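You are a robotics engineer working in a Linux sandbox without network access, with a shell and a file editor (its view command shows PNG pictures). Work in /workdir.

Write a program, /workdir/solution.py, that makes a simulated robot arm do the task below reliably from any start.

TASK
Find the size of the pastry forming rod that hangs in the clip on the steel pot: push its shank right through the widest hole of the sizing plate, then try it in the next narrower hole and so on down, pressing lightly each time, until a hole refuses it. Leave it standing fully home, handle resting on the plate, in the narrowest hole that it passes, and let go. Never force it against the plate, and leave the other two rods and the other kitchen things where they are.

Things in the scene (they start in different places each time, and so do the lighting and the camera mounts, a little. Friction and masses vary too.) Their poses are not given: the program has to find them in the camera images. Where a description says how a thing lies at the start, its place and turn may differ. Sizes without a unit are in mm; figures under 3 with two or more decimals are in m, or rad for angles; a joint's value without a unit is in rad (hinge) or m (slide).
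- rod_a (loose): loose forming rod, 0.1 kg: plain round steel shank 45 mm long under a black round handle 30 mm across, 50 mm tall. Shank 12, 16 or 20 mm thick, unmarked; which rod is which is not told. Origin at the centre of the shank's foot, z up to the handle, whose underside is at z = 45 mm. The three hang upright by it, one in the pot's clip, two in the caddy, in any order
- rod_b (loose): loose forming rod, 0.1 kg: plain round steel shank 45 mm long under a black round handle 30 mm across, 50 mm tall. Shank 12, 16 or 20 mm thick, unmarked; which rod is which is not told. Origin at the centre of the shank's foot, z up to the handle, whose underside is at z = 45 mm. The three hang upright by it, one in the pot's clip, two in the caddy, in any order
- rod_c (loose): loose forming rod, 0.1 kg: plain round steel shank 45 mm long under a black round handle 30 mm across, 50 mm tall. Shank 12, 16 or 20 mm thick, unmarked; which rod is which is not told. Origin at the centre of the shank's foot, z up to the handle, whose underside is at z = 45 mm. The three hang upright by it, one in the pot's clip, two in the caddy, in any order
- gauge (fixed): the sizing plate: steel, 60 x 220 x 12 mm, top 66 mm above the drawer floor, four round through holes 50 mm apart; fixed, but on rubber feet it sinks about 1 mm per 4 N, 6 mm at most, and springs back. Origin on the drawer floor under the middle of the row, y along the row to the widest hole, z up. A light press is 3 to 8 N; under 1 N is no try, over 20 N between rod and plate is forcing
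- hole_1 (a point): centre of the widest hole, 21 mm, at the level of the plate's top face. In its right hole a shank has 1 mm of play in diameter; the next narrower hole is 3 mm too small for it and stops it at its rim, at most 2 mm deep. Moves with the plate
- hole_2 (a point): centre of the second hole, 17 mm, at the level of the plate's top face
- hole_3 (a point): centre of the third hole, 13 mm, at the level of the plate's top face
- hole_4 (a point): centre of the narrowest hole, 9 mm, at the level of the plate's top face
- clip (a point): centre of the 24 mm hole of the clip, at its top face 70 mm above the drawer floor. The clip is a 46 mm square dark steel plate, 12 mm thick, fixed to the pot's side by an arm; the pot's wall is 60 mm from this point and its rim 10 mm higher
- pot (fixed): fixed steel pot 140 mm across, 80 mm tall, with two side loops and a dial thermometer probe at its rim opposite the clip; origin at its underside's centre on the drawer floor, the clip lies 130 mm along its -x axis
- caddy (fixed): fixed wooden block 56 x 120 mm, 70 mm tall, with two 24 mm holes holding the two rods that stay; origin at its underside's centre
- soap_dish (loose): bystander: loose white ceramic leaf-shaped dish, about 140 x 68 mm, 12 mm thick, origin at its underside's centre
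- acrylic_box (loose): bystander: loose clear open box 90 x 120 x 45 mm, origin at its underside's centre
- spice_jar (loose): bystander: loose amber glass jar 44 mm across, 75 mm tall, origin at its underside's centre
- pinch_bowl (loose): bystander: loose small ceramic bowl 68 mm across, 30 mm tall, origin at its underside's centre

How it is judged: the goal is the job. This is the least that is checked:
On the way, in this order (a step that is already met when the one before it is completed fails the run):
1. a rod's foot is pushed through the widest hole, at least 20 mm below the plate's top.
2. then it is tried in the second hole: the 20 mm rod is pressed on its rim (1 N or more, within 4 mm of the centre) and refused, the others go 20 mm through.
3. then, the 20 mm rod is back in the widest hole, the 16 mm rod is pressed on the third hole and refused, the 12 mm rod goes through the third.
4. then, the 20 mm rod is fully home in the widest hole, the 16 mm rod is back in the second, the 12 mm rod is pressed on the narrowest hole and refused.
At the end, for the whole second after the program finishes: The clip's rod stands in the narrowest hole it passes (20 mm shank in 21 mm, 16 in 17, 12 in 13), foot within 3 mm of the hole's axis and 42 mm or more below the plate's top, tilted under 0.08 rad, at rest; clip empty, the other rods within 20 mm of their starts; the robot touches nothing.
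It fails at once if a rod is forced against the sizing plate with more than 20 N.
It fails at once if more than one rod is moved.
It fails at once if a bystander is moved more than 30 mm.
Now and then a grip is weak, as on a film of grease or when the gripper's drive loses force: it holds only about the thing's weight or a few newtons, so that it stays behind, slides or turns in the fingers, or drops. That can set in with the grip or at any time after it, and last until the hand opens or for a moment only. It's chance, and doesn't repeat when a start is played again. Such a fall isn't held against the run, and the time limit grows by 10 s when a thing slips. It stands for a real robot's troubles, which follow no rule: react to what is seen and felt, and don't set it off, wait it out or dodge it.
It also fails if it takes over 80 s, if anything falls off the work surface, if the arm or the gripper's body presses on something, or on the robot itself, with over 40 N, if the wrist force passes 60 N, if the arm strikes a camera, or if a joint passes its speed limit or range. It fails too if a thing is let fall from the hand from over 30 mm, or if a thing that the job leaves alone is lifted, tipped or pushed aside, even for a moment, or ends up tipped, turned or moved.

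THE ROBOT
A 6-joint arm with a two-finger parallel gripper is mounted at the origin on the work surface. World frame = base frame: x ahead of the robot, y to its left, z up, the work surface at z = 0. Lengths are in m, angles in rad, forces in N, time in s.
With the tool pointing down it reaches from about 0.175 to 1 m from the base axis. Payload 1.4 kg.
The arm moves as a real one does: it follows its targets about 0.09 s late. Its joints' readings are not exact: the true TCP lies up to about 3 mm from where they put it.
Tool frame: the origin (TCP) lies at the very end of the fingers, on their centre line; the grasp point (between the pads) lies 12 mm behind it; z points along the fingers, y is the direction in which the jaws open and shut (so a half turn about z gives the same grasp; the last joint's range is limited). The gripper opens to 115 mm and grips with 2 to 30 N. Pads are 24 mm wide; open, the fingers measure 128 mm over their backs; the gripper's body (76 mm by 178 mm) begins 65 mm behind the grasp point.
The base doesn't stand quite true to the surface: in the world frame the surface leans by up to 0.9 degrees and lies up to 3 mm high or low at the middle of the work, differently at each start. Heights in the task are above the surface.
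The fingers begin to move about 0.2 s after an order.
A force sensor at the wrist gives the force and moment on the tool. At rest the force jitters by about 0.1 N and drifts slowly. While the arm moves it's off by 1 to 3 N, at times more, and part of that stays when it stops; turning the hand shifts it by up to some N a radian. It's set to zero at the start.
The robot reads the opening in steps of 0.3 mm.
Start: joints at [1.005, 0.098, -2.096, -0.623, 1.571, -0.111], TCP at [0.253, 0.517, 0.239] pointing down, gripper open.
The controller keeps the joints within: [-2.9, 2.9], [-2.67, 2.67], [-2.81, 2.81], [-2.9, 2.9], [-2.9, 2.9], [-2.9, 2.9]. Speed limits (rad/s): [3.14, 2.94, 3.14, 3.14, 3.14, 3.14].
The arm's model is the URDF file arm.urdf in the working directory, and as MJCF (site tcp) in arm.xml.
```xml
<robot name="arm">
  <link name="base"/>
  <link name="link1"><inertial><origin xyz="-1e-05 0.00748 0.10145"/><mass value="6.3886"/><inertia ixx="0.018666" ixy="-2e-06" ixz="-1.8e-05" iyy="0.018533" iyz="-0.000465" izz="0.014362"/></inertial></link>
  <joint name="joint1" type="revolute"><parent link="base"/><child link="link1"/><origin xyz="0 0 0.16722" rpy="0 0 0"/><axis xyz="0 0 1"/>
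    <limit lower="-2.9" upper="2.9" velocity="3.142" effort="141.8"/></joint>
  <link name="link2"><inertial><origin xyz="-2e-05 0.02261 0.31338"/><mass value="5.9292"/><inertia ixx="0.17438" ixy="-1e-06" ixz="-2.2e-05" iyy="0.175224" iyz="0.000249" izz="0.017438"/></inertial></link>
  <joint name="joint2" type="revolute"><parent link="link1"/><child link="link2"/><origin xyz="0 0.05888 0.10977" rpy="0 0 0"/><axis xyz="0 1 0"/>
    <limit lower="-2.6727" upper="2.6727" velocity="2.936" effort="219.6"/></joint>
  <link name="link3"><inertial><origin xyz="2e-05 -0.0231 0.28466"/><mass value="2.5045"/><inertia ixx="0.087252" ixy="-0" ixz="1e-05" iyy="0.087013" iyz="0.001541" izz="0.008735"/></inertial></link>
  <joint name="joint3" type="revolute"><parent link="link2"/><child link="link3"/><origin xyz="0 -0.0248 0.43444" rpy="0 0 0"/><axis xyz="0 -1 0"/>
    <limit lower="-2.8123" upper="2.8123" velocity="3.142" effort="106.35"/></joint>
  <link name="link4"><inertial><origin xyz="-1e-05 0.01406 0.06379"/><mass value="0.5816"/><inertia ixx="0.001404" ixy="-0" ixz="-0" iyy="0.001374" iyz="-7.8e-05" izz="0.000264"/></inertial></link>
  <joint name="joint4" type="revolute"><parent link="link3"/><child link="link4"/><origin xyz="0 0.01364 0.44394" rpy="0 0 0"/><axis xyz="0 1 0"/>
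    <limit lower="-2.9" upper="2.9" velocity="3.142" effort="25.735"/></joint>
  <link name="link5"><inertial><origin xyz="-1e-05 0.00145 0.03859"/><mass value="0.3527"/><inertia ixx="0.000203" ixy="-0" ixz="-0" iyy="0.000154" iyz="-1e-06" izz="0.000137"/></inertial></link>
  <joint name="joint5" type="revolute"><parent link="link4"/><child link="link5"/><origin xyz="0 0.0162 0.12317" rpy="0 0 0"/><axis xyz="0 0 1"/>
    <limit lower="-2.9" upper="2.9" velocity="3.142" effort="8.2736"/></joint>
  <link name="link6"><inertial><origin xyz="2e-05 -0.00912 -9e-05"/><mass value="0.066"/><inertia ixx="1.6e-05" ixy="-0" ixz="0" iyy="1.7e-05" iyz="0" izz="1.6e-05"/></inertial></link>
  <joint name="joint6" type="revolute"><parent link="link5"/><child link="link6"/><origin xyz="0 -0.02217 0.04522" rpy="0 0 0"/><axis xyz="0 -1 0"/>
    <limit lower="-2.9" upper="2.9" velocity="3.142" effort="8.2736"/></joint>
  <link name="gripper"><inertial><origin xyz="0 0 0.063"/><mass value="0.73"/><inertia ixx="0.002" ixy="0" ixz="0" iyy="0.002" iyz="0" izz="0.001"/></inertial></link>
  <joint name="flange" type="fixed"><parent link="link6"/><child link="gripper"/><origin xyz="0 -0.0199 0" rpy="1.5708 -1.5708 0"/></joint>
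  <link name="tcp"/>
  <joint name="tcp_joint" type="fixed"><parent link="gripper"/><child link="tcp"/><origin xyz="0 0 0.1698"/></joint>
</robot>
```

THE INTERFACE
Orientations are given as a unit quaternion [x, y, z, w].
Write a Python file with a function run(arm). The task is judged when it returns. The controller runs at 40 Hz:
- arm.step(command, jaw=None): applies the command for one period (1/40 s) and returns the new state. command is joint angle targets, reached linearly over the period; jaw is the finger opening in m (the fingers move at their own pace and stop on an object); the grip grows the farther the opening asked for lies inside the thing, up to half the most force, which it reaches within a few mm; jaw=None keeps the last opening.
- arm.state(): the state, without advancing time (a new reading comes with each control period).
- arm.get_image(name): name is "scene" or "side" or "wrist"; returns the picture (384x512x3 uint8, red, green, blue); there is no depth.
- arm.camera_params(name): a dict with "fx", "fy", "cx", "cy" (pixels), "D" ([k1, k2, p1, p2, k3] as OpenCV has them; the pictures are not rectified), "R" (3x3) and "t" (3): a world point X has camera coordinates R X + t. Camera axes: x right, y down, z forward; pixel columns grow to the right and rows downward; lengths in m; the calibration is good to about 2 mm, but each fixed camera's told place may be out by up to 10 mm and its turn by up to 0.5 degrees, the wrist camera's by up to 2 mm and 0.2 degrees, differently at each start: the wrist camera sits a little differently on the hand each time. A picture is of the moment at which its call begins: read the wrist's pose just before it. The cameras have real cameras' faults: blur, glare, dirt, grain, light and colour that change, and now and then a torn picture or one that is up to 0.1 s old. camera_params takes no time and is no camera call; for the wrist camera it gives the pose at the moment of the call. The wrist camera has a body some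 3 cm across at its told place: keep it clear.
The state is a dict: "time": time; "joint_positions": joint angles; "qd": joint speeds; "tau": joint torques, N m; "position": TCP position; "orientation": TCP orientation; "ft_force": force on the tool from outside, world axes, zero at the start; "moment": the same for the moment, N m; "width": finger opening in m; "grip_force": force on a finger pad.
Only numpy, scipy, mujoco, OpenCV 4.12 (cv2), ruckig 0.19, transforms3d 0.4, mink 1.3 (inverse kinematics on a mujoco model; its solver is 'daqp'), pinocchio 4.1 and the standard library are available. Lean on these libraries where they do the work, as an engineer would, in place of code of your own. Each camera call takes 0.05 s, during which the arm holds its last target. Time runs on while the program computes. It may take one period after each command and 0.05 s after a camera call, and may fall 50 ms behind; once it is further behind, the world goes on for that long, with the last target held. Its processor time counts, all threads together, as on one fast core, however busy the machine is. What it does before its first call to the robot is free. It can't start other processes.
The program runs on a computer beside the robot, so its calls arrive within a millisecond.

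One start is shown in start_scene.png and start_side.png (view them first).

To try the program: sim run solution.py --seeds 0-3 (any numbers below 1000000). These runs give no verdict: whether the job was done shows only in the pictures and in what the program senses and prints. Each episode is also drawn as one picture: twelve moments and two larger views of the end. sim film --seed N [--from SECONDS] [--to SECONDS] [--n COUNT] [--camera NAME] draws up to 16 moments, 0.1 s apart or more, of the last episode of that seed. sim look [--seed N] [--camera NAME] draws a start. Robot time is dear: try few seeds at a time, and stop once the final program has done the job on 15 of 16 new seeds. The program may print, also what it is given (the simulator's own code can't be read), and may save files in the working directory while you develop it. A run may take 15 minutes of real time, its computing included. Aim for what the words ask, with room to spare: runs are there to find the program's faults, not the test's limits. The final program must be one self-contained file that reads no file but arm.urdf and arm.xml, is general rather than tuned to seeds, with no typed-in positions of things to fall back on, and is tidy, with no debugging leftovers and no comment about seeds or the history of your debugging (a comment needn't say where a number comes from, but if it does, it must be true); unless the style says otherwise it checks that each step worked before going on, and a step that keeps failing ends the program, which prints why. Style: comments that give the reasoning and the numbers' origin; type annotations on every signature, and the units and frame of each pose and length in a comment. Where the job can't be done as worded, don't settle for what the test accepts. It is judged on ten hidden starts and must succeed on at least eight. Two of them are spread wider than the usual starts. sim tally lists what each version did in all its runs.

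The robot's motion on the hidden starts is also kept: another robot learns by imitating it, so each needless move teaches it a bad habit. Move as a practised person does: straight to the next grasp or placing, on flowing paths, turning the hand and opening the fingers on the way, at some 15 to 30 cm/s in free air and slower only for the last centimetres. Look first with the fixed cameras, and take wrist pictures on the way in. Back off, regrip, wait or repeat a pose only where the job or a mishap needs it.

```bash
cd /workdir; ls -la; cat arm.xml; sim --help; nproc
```

View /workdir/start_scene.png

View /workdir/start_side.png

```text
total 636
drwxr-xr-x  3 agent agent   4096 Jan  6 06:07 .
drwxr-xr-x 23 root  root    4096 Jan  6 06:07 ..
-rw-r--r--  1 agent agent   3050 Jan  1  1970 arm.urdf
-rw-r--r--  1 agent agent   2087 Jan  1  1970 arm.xml
drwxr-xr-x  2 agent agent   4096 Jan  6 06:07 pics
-rw-r--r--  1 agent agent 228197 Jan  1  1970 start_scene.png
-rw-r--r--  1 agent agent 398285 Jan  1  1970 start_side.png
<mujoco model="arm">
  <compiler angle="radian" eulerseq="XYZ"/>
  <worldbody>
    <body name="link1" pos="0 0 0.16722" euler="0 0 0">
      <joint name="joint1" axis="0 0 1" range="-2.9 2.9" armature="4.1"/>
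      <inertial pos="-1e-05 0.00748 0.10145" mass="6.3886" fullinertia="0.018666 0.018533 0.014362 -2e-06 -1.8e-05 -0.000465"/>
      <body name="link2" pos="0 0.05888 0.10977" euler="0 0 0">
        <joint name="joint2" axis="0 1 0" range="-2.6727 2.6727" armature="10.9"/>
        <inertial pos="-2e-05 0.02261 0.31338" mass="5.9292" fullinertia="0.17438 0.175224 0.017438 -1e-06 -2.2e-05 0.000249"/>
        <body name="link3" pos="0 -0.0248 0.43444" euler="0 0 0">
          <joint name="joint3" axis="0 -1 0" range="-2.8123 2.8123" armature="3.72"/>
          <inertial pos="2e-05 -0.0231 0.28466" mass="2.5045" fullinertia="0.087252 0.087013 0.008735 -0 1e-05 0.001541"/>
          <body name="link4" pos="0 0.01364 0.44394" euler="0 0 0">
            <joint name="joint4" axis="0 1 0" range="-2.9 2.9" armature="0.237"/>
            <inertial pos="-1e-05 0.01406 0.06379" mass="0.5816" fullinertia="0.001404 0.001374 0.000264 -0 -0 -7.8e-05"/>
            <body name="link5" pos="0 0.0162 0.12317" euler="0 0 0">
              <joint name="joint5" axis="0 0 1" range="-2.9 2.9" armature="0.0234"/>
              <inertial pos="-1e-05 0.00145 0.03859" mass="0.3527" fullinertia="0.000203 0.000154 0.000137 -0 -0 -1e-06"/>
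              <body name="link6" pos="0 -0.02217 0.04522" euler="0 0 0">
                <joint name="joint6" axis="0 -1 0" range="-2.9 2.9" armature="0.0195"/>
                <inertial pos="2e-05 -0.00912 -9e-05" mass="0.066" fullinertia="1.6e-05 1.7e-05 1.6e-05 -0 0 0"/>
                <body name="gripper" pos="0 -0.0199 0" euler="1.5708 -1.5708 0">
                  <inertial pos="0 0 0.063" mass="0.73" diaginertia="0.002 0.002 0.001"/>
                  <site name="tcp" pos="0 0 0.1698"/>
                </body>
              </body>
            </body>
          </body>
        </body>
      </body>
    </body>
  </worldbody>
</mujoco>usage: sim [-h] {run,look,film,tally} ...

positional arguments:
  {run,look,film,tally}

options:
  -h, --help            show this help message and exit
4
```

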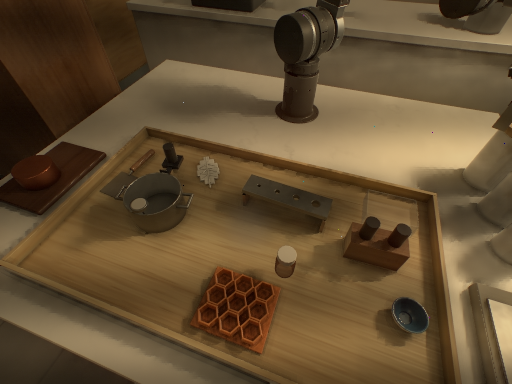

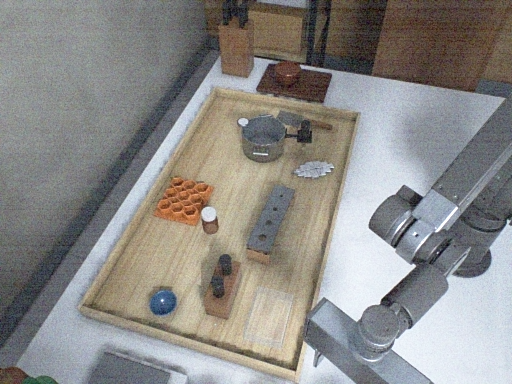

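```bash
cd /workdir; sim run --help; sim look --help; sim film --help; sim tally; ls pics; for s in 0 1 2 3; do sim look --seed $s; done; ls pics
```

```text
usage: sim run [-h] [--seeds SEEDS] [--film] program

positional arguments:
  program

options:
  -h, --help     show this help message and exit
  --seeds SEEDS
  --film
usage: sim look [-h] [--seed SEED] [--camera CAMERA]

options:
  -h, --help       show this help message and exit
  --seed SEED
  --camera CAMERA
usage: sim film [-h] [--seed SEED] [--from START] [--to STOP] [--n N]
                [--camera CAMERA]

options:
  -h, --help       show this help message and exit
  --seed SEED
  --from START
  --to STOP
  --n N
  --camera CAMERA
no runs yet
picture: /workdir/pics/look_1.png
picture: /workdir/pics/look_2.png
picture: /workdir/pics/look_3.png
picture: /workdir/pics/look_4.png
look_1.png
look_2.png
look_3.png
look_4.png
```

View /workdir/pics/look_1.png

View /workdir/pics/look_2.png

View /workdir/pics/look_3.png

View /workdir/pics/look_4.png

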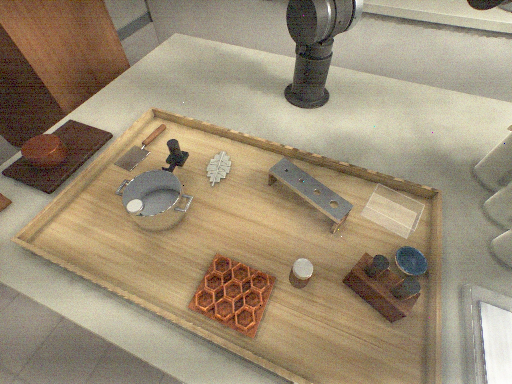

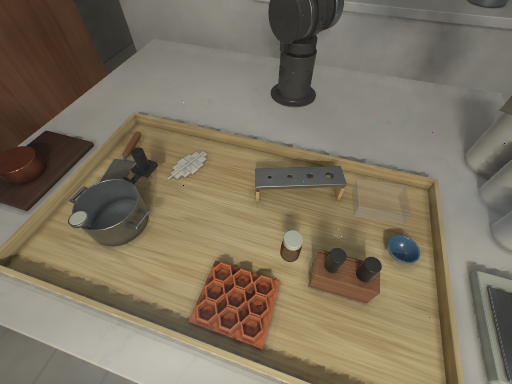

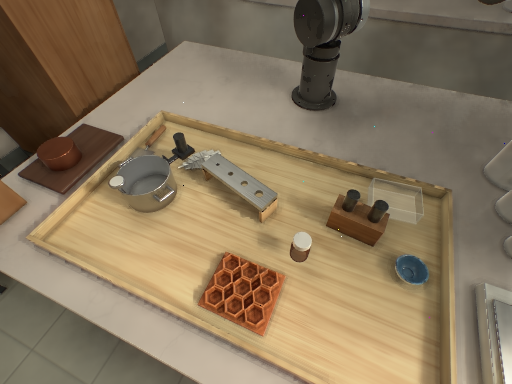

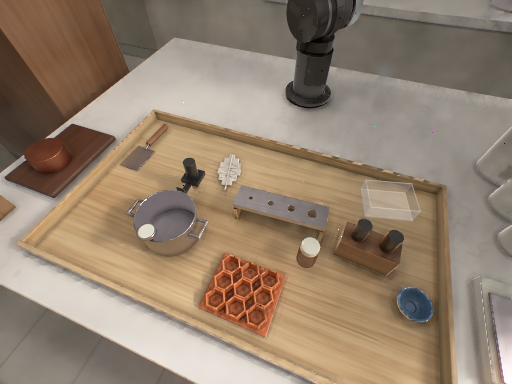

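```bash
cd /workdir; mkdir -p data; cat > cap.py <<'E'
import numpy as np, pickle, time, cv2, os, glob
def run(arm):
    s=arm.state(); print(s)
    d={'state':s}
    for n in ('scene','side','wrist'):
        d[n]=(arm.camera_params(n),[arm.get_image(n) for _ in range(3)])
        print(n,d[n][0])
    pickle.dump(d,open('data/cap_%d.pkl'%time.time_ns(),'wb'))
E
sim run cap.py --seeds 0-1; ls data pics
```

```text
seed 0: ran (1.75 s)
  peaks (forces smoothed over 0.04 s; joint_speed as a share of its limit): {'wrist_N': 0.02, 'joint_speed': 0.0}
  printed:
    {'time': 0.0, 'joint_positions': array([ 1.0045995 ,  0.09791636, -2.09714986, -0.62243504,  1.57080101,
           -0.11140463]), 'qd': array([ 7.67925583e-04, -3.72645652e-04, -1.31652183e-03, -5.22211353e-04,
           -9.77503497e-04,  5.75516609e-05]), 'tau': array([-4.08135383e-03, -2.11051692e+01,  1.40754988e+01, -2.32730783e+00,
           -1.13731365e-02,  2.00777521e-02]), 'position': array([0.25218197, 0.51591295, 0.23768526]), 'orientation': array([ 8.48314340e-01,  5.29492152e-01, -8.28459568e-04,  3.94126715e-04]), 'ft_force': array([0., 0., 0.]), 'moment': array([-3.96793458e-05, -5.58301072e-04,  3.37722125e-04]), 'grip_force': 0.0, 'width': 0.115178}
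    scene {'fx': 263.6088888888889, 'fy': 263.6088888888889, 'cx': 255.5, 'cy': 191.5, 'D': array([-0.0091,  0.0116,  0.    ,  0.    ,  0.    ]), 'R': array([[-0.38235843,  0.92384112,  0.01787779],
           [ 0.74458028,  0.31950812, -0.58610133],
           [-0.54717661, -0.21078934, -0.8100405 ]]), 't': array([ 0.19068836, -0.36026563,  1.01492347])}
    side {'fx': 428.312, 'fy': 428.312, 'cx': 255.5, 'cy': 191.5, 'D': array([0., 0., 0., 0., 0.]), 'R': array([[-0.95624271, -0.29223497,  0.01409292],
           [-0.22951275,  0.71938916, -0.65559373],
           [ 0.18144912, -0.63014122, -0.75498229]]), 't': array([0.52560034, 0.17135945, 1.14450114])}
    wrist {'fx': 395.35200000000003, 'fy': 395.35200000000003, 'cx': 253.036, 'cy': 173.66, 'D': array([0., 0., 0., 0., 0.]), 'R': array([[ 0.89810481, -0.43977805,  0.00173888],
           [-0.42411227, -0.86505292,  0.26797804],
           [-0.11634663, -0.24140984, -0.96342345]]), 't': array([-0.00377186,  0.51895046,  0.54648909])}
seed 1: ran (1.75 s)
  peaks (forces smoothed over 0.04 s; joint_speed as a share of its limit): {'wrist_N': 0.02, 'joint_speed': 0.0}
  printed:
    {'time': 0.0, 'joint_positions': array([ 1.00460765,  0.09857791, -2.09716358, -0.62242064,  1.57080339,
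           -0.11139867]), 'qd': array([-0.00012726,  0.00015632, -0.00144925,  0.00011361,  0.00183915,
            0.00147513]), 'tau': array([ -0.17856878, -17.36767451,  14.22198326,  -2.32935575,
             0.04023695,   0.04665053]), 'position': array([0.25215821, 0.51588519, 0.23729809]), 'orientation': array([ 8.48313443e-01,  5.29492879e-01, -1.13997813e-03,  5.41989760e-04]), 'ft_force': array([0., 0., 0.]), 'moment': array([0.00647103, 0.00431377, 0.00243835]), 'grip_force': 0.0, 'width': 0.115178}
    scene {'fx': 263.6088888888889, 'fy': 263.6088888888889, 'cx': 255.5, 'cy': 191.5, 'D': array([-0.0091,  0.0116,  0.    ,  0.    ,  0.    ]), 'R': array([[-0.3081148 ,  0.95128711,  0.01086781],
           [ 0.74977802,  0.24984726, -0.61270651],
           [-0.58557509, -0.1806355 , -0.79023581]]), 't': array([ 0.14222678, -0.37397117,  0.99659475])}
    side {'fx': 428.312, 'fy': 428.312, 'cx': 255.5, 'cy': 191.5, 'D': array([0., 0., 0., 0., 0.]), 'R': array([[-9.66666661e-01, -2.56038212e-01,  2.53342009e-05],
           [-1.92977946e-01,  7.28518969e-01, -6.57281997e-01],
           [ 1.68270851e-01, -6.35377483e-01, -7.53644728e-01]]), 't': array([0.53251297, 0.14464013, 1.16990448])}
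    wrist {'fx': 395.35200000000003, 'fy': 395.35200000000003, 'cx': 253.036, 'cy': 173.66, 'D': array([0., 0., 0., 0., 0.]), 'R': array([[ 0.89810791, -0.43977201,  0.00166094],
           [-0.42400815, -0.86490018,  0.268635  ],
           [-0.1167016 , -0.24196747, -0.96324061]]), 't': array([-0.0037492 ,  0.51875985,  0.54644212])}
2 run
data:
cap_1799215707076428750.pkl
cap_1799215707527786947.pkl

pics:
look_1.png
look_2.png
look_3.png
look_4.png
```

```bash
cd /workdir; cat > v.py <<'E'
import pickle,glob,cv2,numpy as np
from scipy.spatial.transform import Rotation as Ro
np.set_printoptions(precision=4,suppress=True)
rows=[]
for f in sorted(glob.glob('data/cap_*')):
    d=pickle.load(open(f,'rb'))
    rows.append(np.hstack([d[n][1][0] for n in ('scene','side','wrist')]))
    for n in ('scene','side','wrist'):
        p=d[n][0]; print(n,-p['R'].T@p['t'])
    s=d['state'];Rt=Ro.from_quat(s['orientation']).as_matrix();p=d['wrist'][0]
    print(Rt);print(Rt.T@(-p['R'].T@p['t']-s['position']));print(Rt.T@p['R'].T)
cv2.imwrite('pics/a.png',np.vstack(rows)[...,::-1])
E
python3 v.py
```

View /workdir/pics/a.png

```text
scene [0.8965 0.1529 0.6076]
side [0.3343 0.7515 0.969 ]
wrist [0.2871 0.5792 0.3874]
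[[ 0.4393  0.8984 -0.001 ]
 [ 0.8984 -0.4393 -0.0015]
 [-0.0018 -0.0002 -1.    ]]
[ 0.0719  0.0035 -0.1499]
[[-0.0006 -0.9639 -0.2662]
 [ 1.     -0.0011  0.0017]
 [-0.0019 -0.2662  0.9639]]
scene [0.9078 0.1382 0.5569]
side [0.3458 0.7743 0.9767]
wrist [0.2871 0.5792 0.387 ]
[[ 0.4393  0.8984 -0.0014]
 [ 0.8984 -0.4393 -0.0021]
 [-0.0025 -0.0003 -1.    ]]
[ 0.0719  0.0035 -0.1499]
[[-0.0006 -0.9639 -0.2662]
 [ 1.     -0.0011  0.0017]
 [-0.0019 -0.2662  0.9639]]
```

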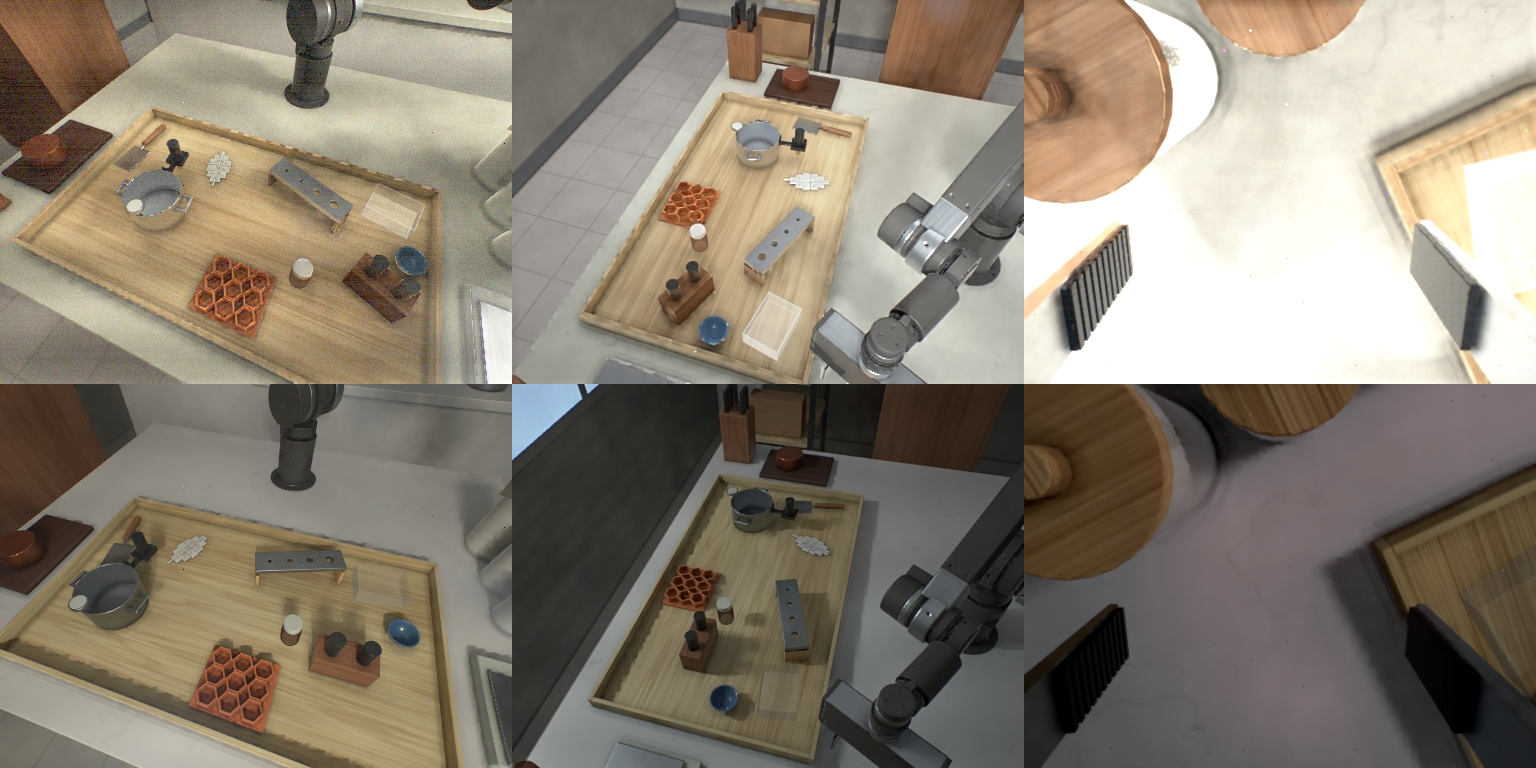

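```bash
cd /workdir; for s in $(seq 4 23); do sim look --seed $s >/dev/null; done; python3 - <<'E'
import cv2,numpy as np
im=[cv2.imread(f'pics/look_{i}.png')[60:,:] for i in range(5,25)]
cv2.imwrite('pics/a.png',np.vstack([np.hstack(im[i*4:i*4+4]) for i in range(5)]))
E
```

View /workdir/pics/a.png

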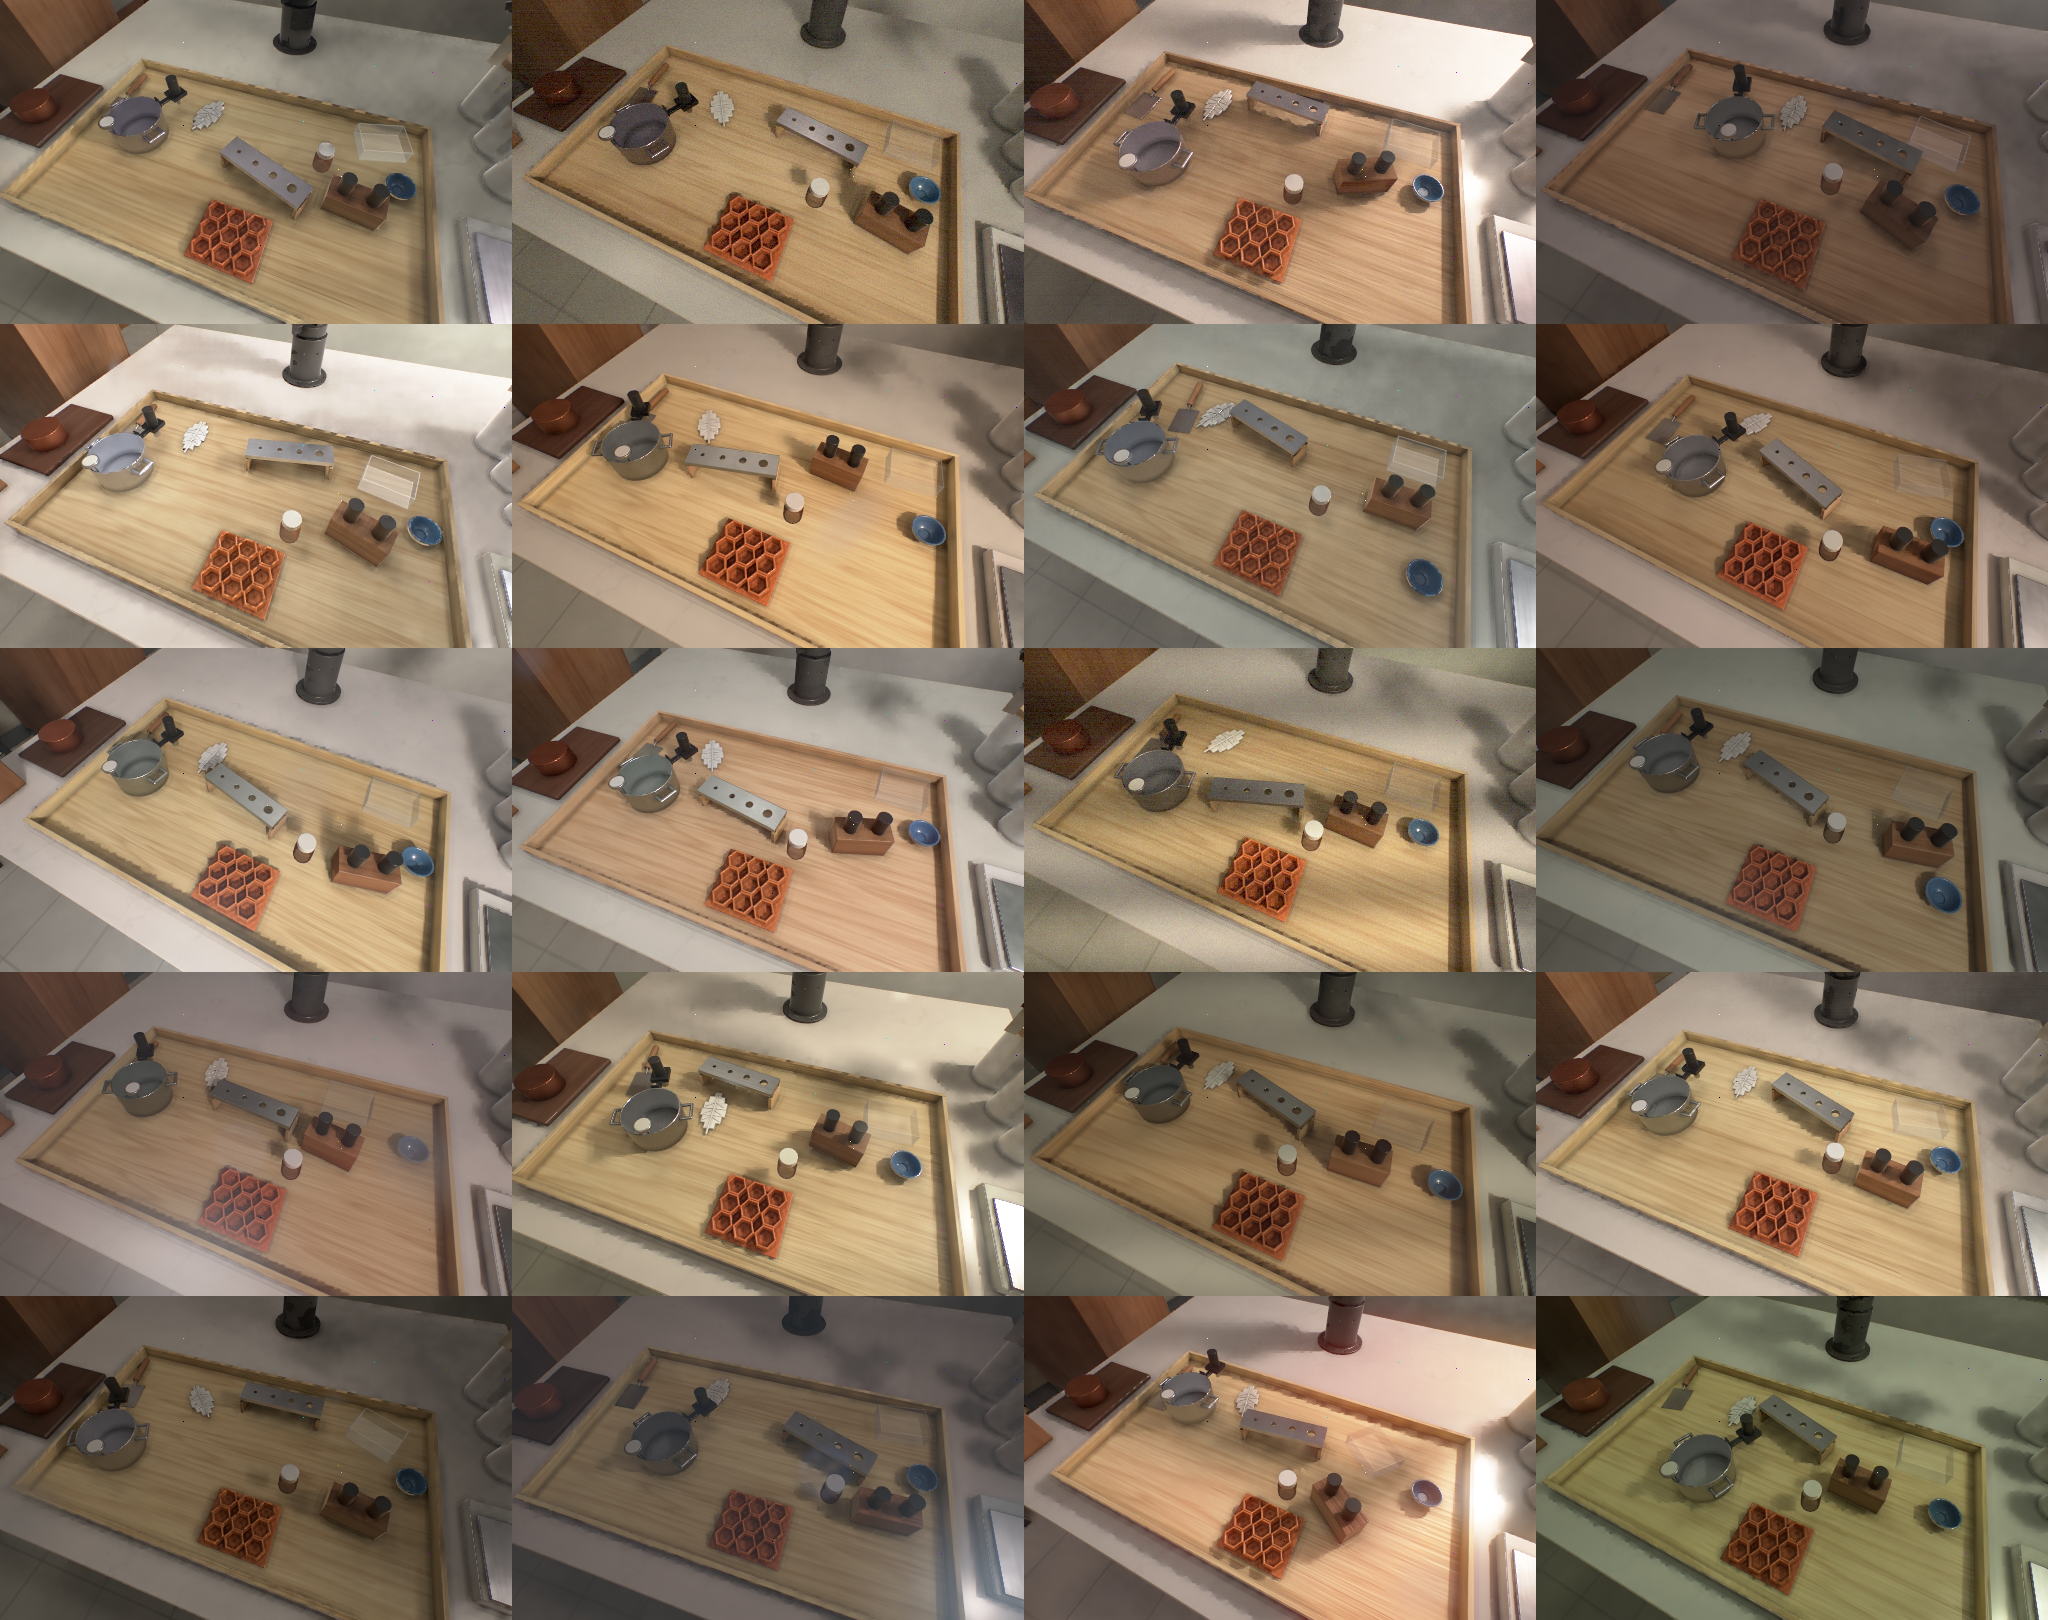

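```bash
cd /workdir; cat > cap.py <<'E'
import pickle, time
def run(arm):
    d={'state':arm.state()}
    for n in ('scene','side'):
        d[n]=(arm.camera_params(n),[arm.get_image(n) for _ in range(2)])
    pickle.dump(d,open('data/cap_%d.pkl'%time.time_ns(),'wb'))
E
sim run cap.py --seeds 6,7,9,14,16,20,21,22 | grep seed
cat > v.py <<'E'
import pickle,glob,cv2,numpy as np
def rect(img,p,z,res=0.003):
    xs=np.arange(0.15,0.85,res);ys=np.arange(-0.55,0.55,res)
    X,Y=np.meshgrid(xs,ys,indexing='ij');P=np.stack([X,Y,X*0+z],-1)@p['R'].T+p['t']
    x=P[...,0]/P[...,2];y=P[...,1]/P[...,2];r=x*x+y*y;k=1+p['D'][0]*r+p['D'][1]*r*r
    return cv2.remap(img,(x*k*p['fx']+p['cx']).astype('f4'),(y*k*p['fy']+p['cy']).astype('f4'),cv2.INTER_LINEAR)
rows=[]
for f in sorted(glob.glob('data/cap_*')):
    d=pickle.load(open(f,'rb'));r=[]
    for n in ('scene','side'):
        a=rect(d[n][1][0],d[n][0],0.07);r.append(a)
        b=cv2.GaussianBlur(a.astype('f4'),(0,0),1)+5;c=np.log(b[...,0]/b[...,2]);c=c-np.median(c[60:170,80:280])
        r.append(cv2.cvtColor(np.clip(160+c*200,0,255).astype('u1'),cv2.COLOR_GRAY2RGB))
    rows.append(np.hstack(r)[:200])
cv2.imwrite('pics/a.png',np.vstack(rows)[...,::-1])
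E
python3 v.py
```

View /workdir/pics/a.png

```text
seed 6: ran (1.5 s)
seed 7: ran (1.5 s)
seed 9: ran (1.5 s)
seed 14: ran (1.5 s)
seed 16: ran (1.5 s)
seed 20: ran (1.5 s)
seed 21: ran (1.5 s)
seed 22: ran (1.5 s)
```

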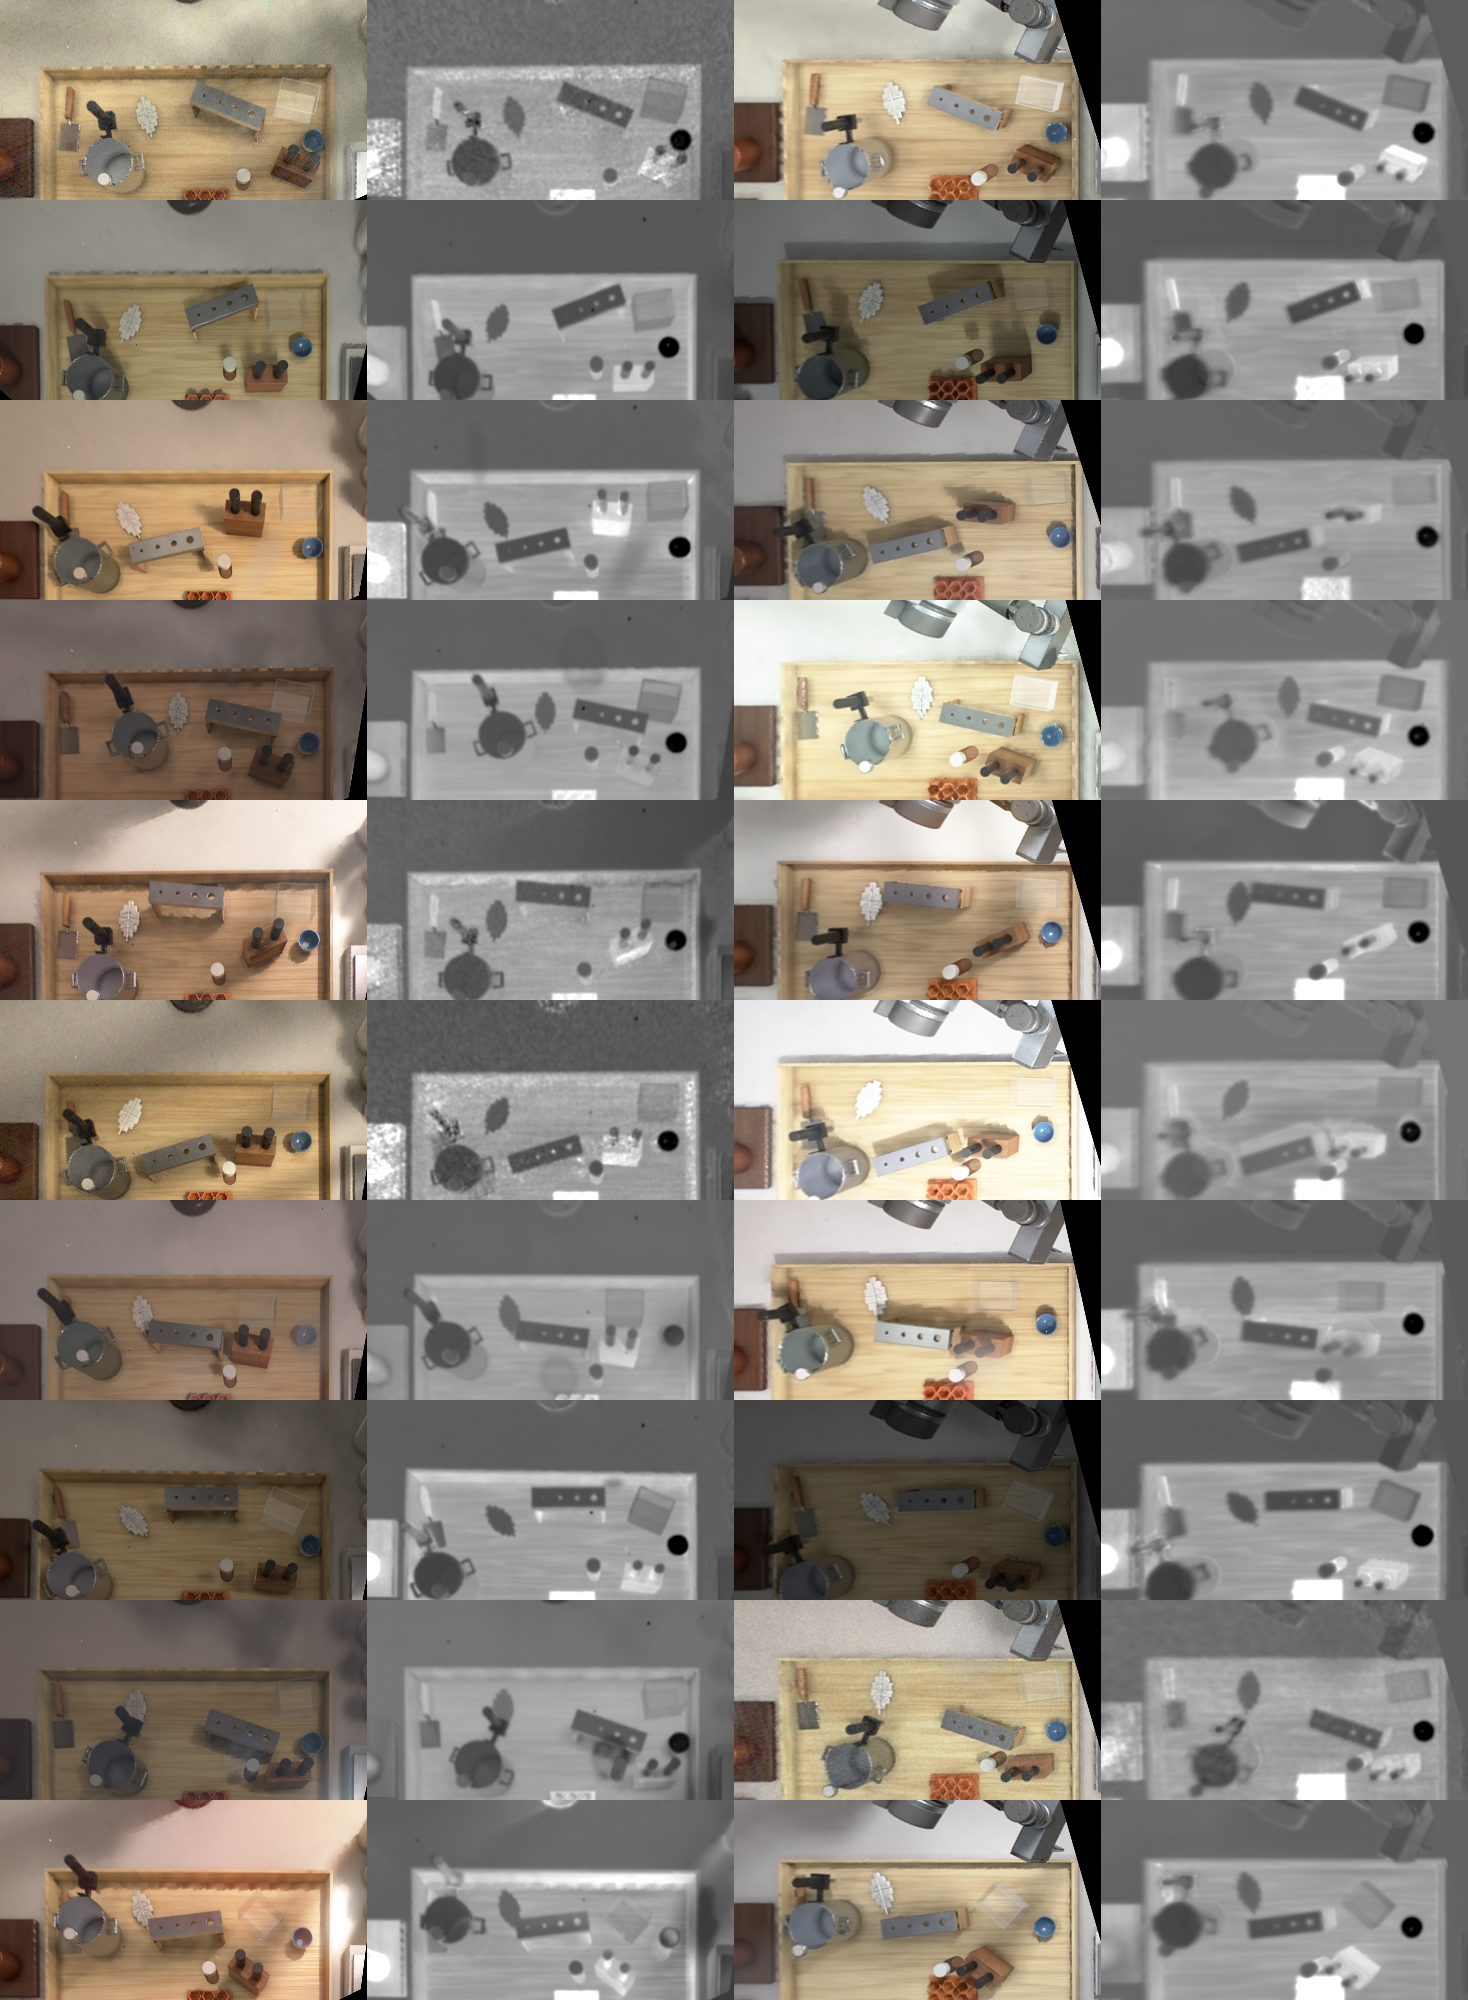

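```bash
cd /workdir; cat > base.py <<'E'
from __future__ import annotations
from dataclasses import dataclass
from typing import Any, Callable
import cv2, mink, mujoco, numpy as np, ruckig
from scipy.spatial.transform import Rotation
cv2.setNumThreads(1)
Array=np.ndarray
DT=0.025
PLATE_TOP=0.066; CLIP_TOP=0.070; POT_RIM=0.080; HANDLE_H=0.05; HANDLE_R=0.015

@dataclass
class View:
    image: Array
    cam: dict
    @property
    def centre(self): return -self.cam['R'].T@self.cam['t']
    def project(self, pts):
        c=self.cam; p=pts@c['R'].T+c['t']
        xy=p[...,:2]/np.maximum(p[...,2:],1e-3)
        r2=np.minimum((xy**2).sum(-1,keepdims=True),4.0)
        xy=xy*(1+c['D'][0]*r2+c['D'][1]*r2**2)
        return xy*(c['fx'],c['fy'])+(c['cx'],c['cy'])
def sample(ch, px):
    m=px.reshape(-1,px.shape[-2],2).astype(np.float32)
    return cv2.remap(ch,m,None,cv2.INTER_LINEAR,borderMode=cv2.BORDER_REPLICATE).reshape(px.shape[:-1]+ch.shape[2:])
def warmth(img):
    b=cv2.GaussianBlur(img.astype(np.float32),(0,0),0.8)+5
    return np.log(b[...,0]/b[...,2])
def brightness(img):
    return np.log(cv2.GaussianBlur(img.astype(np.float32),(0,0),0.8).mean(2)+5)
CELL=0.004
GX,GY=np.meshgrid(np.arange(0.15,0.9,CELL),np.arange(-0.65,0.65,CELL),indexing='ij')
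def top_view(v,ch,z):
    return sample(ch,v.project(np.stack([GX,GY,np.full_like(GX,z)],-1)))
def mean_over(m,mask):
    return cv2.filter2D(m,-1,(mask/mask.sum()).astype(np.float32),borderType=cv2.BORDER_REPLICATE)
KX,KY=np.meshgrid(*[np.arange(-33,34)*CELL]*2,indexing='ij')
def joint_peak(scores):
    tol=np.ones((7,7),np.uint8)
    total=sum(cv2.dilate(s,tol)+0.2*s for s in scores)
    i=np.unravel_index(total.argmax(),total.shape)
    xy=[]
    for s in scores:
        near=np.where(np.hypot(GX-GX[i],GY-GY[i])<0.025,s,-9)
        j=near.argmax(); xy.append((GX.flat[j],GY.flat[j]))
    return float(total[i]),np.mean(xy,0)
def coarse_plate(views):
    maps=[top_view(v,warmth(v.image),PLATE_TOP) for v in views]
    def at(yaw):
        u=KX*np.cos(yaw)+KY*np.sin(yaw); w=-KX*np.sin(yaw)+KY*np.cos(yaw)
        inside=(abs(u)<0.028)&(abs(w)<0.108)
        left=(u>0.032)&(u<0.046)&(abs(w)<0.108); ends=(abs(u)<0.028)&(abs(w)>0.112)&(abs(w)<0.126)
        sc=[]
        for m in maps:
            a=mean_over(m,inside)
            sc.append(np.minimum(mean_over(m,left),mean_over(m,left[::-1,::-1]))+0.5*mean_over(m,ends)-1.5*a)
        return joint_peak(sc)+(yaw,)
    best=max((at(y) for y in np.radians(np.arange(-90,90,12))),key=lambda r:r[0])
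    best=max([best]+[at(best[2]+y) for y in np.radians([-6,-3,3,6])],key=lambda r:r[0])
    return best
def coarse_rod(views):
    r=np.hypot(KX,KY); sc=[]
    for v in views:
        m=top_view(v,warmth(v.image),POT_RIM)
        ring=(r>0.074)&(r<0.09)
        quads=np.sort([mean_over(m,ring&(a*KX>0)&(b*KY>0)) for a in(1,-1) for b in(1,-1)],0)
        inner=np.max([mean_over(m,(r<0.066)&(r>0.04)&(a*KX>0)&(b*KY>0)) for a in(1,-1) for b in(1,-1)],0)
        sc.append(quads[:3].mean(0)-inner)
    ps,pot=joint_peak(sc)
    sc=[]
    for v in views:
        b=brightness(v.image)
        lay=[top_view(v,b,CLIP_TOP+h) for h in (0.005,0.025,0.048)]
        dark=[mean_over(l,r<0.013) for l in lay]
        around=mean_over(lay[-1],(r>0.018)&(r<0.03))
        s=around-0.5*np.max(dark,0)-0.5*np.mean(dark,0)+0.5*(np.median(b)-np.max(dark,0))
        sc.append(np.where(abs(np.hypot(GX-pot[0],GY-pot[1])-0.13)<0.025,s,-9).astype(np.float32))
    rs,rod=joint_peak(sc)
    return ps,pot,rs,rod

def down(yaw):
    c,s=np.cos(yaw),np.sin(yaw)
    return np.array([[c,s,0],[s,-c,0],[0,0,-1.]])
class Robot:
    def __init__(self,arm):
        self.model=mujoco.MjModel.from_xml_path('arm.xml')
        self.conf=mink.Configuration(self.model)
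        self.task=mink.FrameTask('tcp','site',1.0,0.3)
        self.arm=arm; self.s=arm.state()
        self.conf.update(self.s['joint_positions'])
        R=Rotation.from_quat(self.s['orientation']).as_matrix()
        self.otg=ruckig.Ruckig(4,DT); self.inp=ruckig.InputParameter(4); self.out=ruckig.OutputParameter(4)
        self.inp.current_position=[*self.s['position'],np.arctan2(R[1,0],R[0,0])]
        self.jaw=None; self.log=[]
    def send(self,p):
        self.task.set_target(mink.SE3.from_rotation_and_translation(mink.SO3.from_matrix(down(p[3])),np.array(p[:3])))
        for _ in range(2):
            self.conf.integrate_inplace(mink.solve_ik(self.conf,[self.task],DT,'daqp',1e-9),DT)
        self.s=self.arm.step(self.conf.q.copy(),self.jaw); self.log.append((np.array(p),self.s))
    def go(self,p,v=0.28):
        i=self.inp; i.target_position=list(p); i.max_velocity=[v,v,v,1.2]; i.max_acceleration=[.8,.8,.8,4]; i.max_jerk=[6,6,6,30]
        i.synchronization=ruckig.Synchronization.Phase
        while True:
            r=self.otg.update(i,self.out); self.out.pass_to_input(i); self.send(self.out.new_position)
            if r==ruckig.Result.Finished: break
    def hold(self,n):
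        for _ in range(n): self.send(self.inp.current_position)
    def look(self,n):
        c=self.arm.camera_params(n); return View(self.arm.get_image(n),c)
E
cat > v.py <<'E'
import pickle,glob,time
from base import *
rows=[]
for f in sorted(glob.glob('data/cap_*')):
    d=pickle.load(open(f,'rb'));vs=[View(d[n][1][0],d[n][0]) for n in('scene','side')]
    t=time.process_time();p=coarse_plate(vs);t1=time.process_time();r=coarse_rod(vs);print(p,r,t1-t,time.process_time()-t1)
    for v in vs:
        im=v.image.copy();y=p[2];R=np.array([[np.cos(y),-np.sin(y)],[np.sin(y),np.cos(y)]])
        c=np.array([[.03,.11],[-.03,.11],[-.03,-.11],[.03,-.11]])@R.T+p[1]
        cv2.polylines(im,[v.project(np.c_[c,[.066]*4]).round().astype('i4')],True,(0,255,0))
        cv2.polylines(im,[v.project(np.array([[*r[3],.07],[*r[3],.12]])).round().astype('i4')],True,(255,0,255))
        cv2.circle(im,v.project(np.array([*r[1],.08])).round().astype('i4'),2,(255,0,0))
        rows.append(im[60:320])
cv2.imwrite('pics/a.png',np.vstack([np.hstack(rows[i:i+4]) for i in range(0,len(rows),4)])[...,::-1])
E
python3 v.py
```

View /workdir/pics/a.png

```text
(1.088295817375183, array([0.47 , 0.136]), np.float64(-0.3665191429188092)) (0.7649868726730347, array([ 0.642, -0.21 ]), 2.4505584239959717, array([ 0.514, -0.224])) 1.6781748190000003 0.44797505999999965
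(1.3946679830551147, array([0.462, 0.114]), np.float64(0.3665191429188092)) (0.7057782411575317, array([ 0.682, -0.278]), 2.4737887382507324, array([ 0.554, -0.268])) 1.6784011740000002 0.45482332999999997
(1.186319351196289, array([ 0.586, -0.044]), np.float64(0.20943951023931953)) (0.6462397575378418, array([ 0.64, -0.3 ]), 2.329718828201294, array([ 0.53 , -0.354])) 1.5781125040000008 0.4441236869999994
(0.9936361312866211, array([0.504, 0.178]), np.float64(-0.20943951023931953)) (0.6363900899887085, array([ 0.566, -0.142]), 2.0991721153259277, array([ 0.444, -0.184])) 1.7166845439999996 0.48200892700000075
(1.0732042789459229, array([0.432, 0.006]), np.float64(-0.10471975511965978)) (0.686140775680542, array([ 0.688, -0.244]), 2.9981799125671387, array([ 0.558, -0.242])) 1.662873857000001 0.4788996009999984
(0.919339120388031, array([ 0.614, -0.02 ]), np.float64(0.2617993877991494)) (0.5634477138519287, array([ 0.666, -0.276]), 2.459876775741577, array([ 0.538, -0.302])) 1.7402790390000007 0.46241760300000045
(0.9530683755874634, array([ 0.554, -0.008]), np.float64(-0.10471975511965978)) (0.49291664361953735, array([ 0.596, -0.318]), 2.6718878746032715, array([ 0.48 , -0.368])) 1.7471240220000013 0.5018546829999977
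(1.3579792976379395, array([0.444, 0.052]), np.float64(0.0)) (0.7452255487442017, array([ 0.69 , -0.328]), 2.6463890075683594, array([ 0.57 , -0.368])) 1.6177260930000017 0.4916245830000001
(0.8211265802383423, array([0.54 , 0.178]), np.float64(-0.3141592653589793)) (0.6153215169906616, array([ 0.644, -0.204]), 2.0932421684265137, array([ 0.526, -0.152])) 1.7674560130000003 0.4887131029999985
(1.0383946895599365, array([5.22000000e-01, 5.55111512e-16]), np.float64(0.10471975511965978)) (0.6998230814933777, array([ 0.518, -0.302]), 2.728341579437256, array([ 0.39 , -0.294])) 1.608115330999997 0.4677825680000005
```

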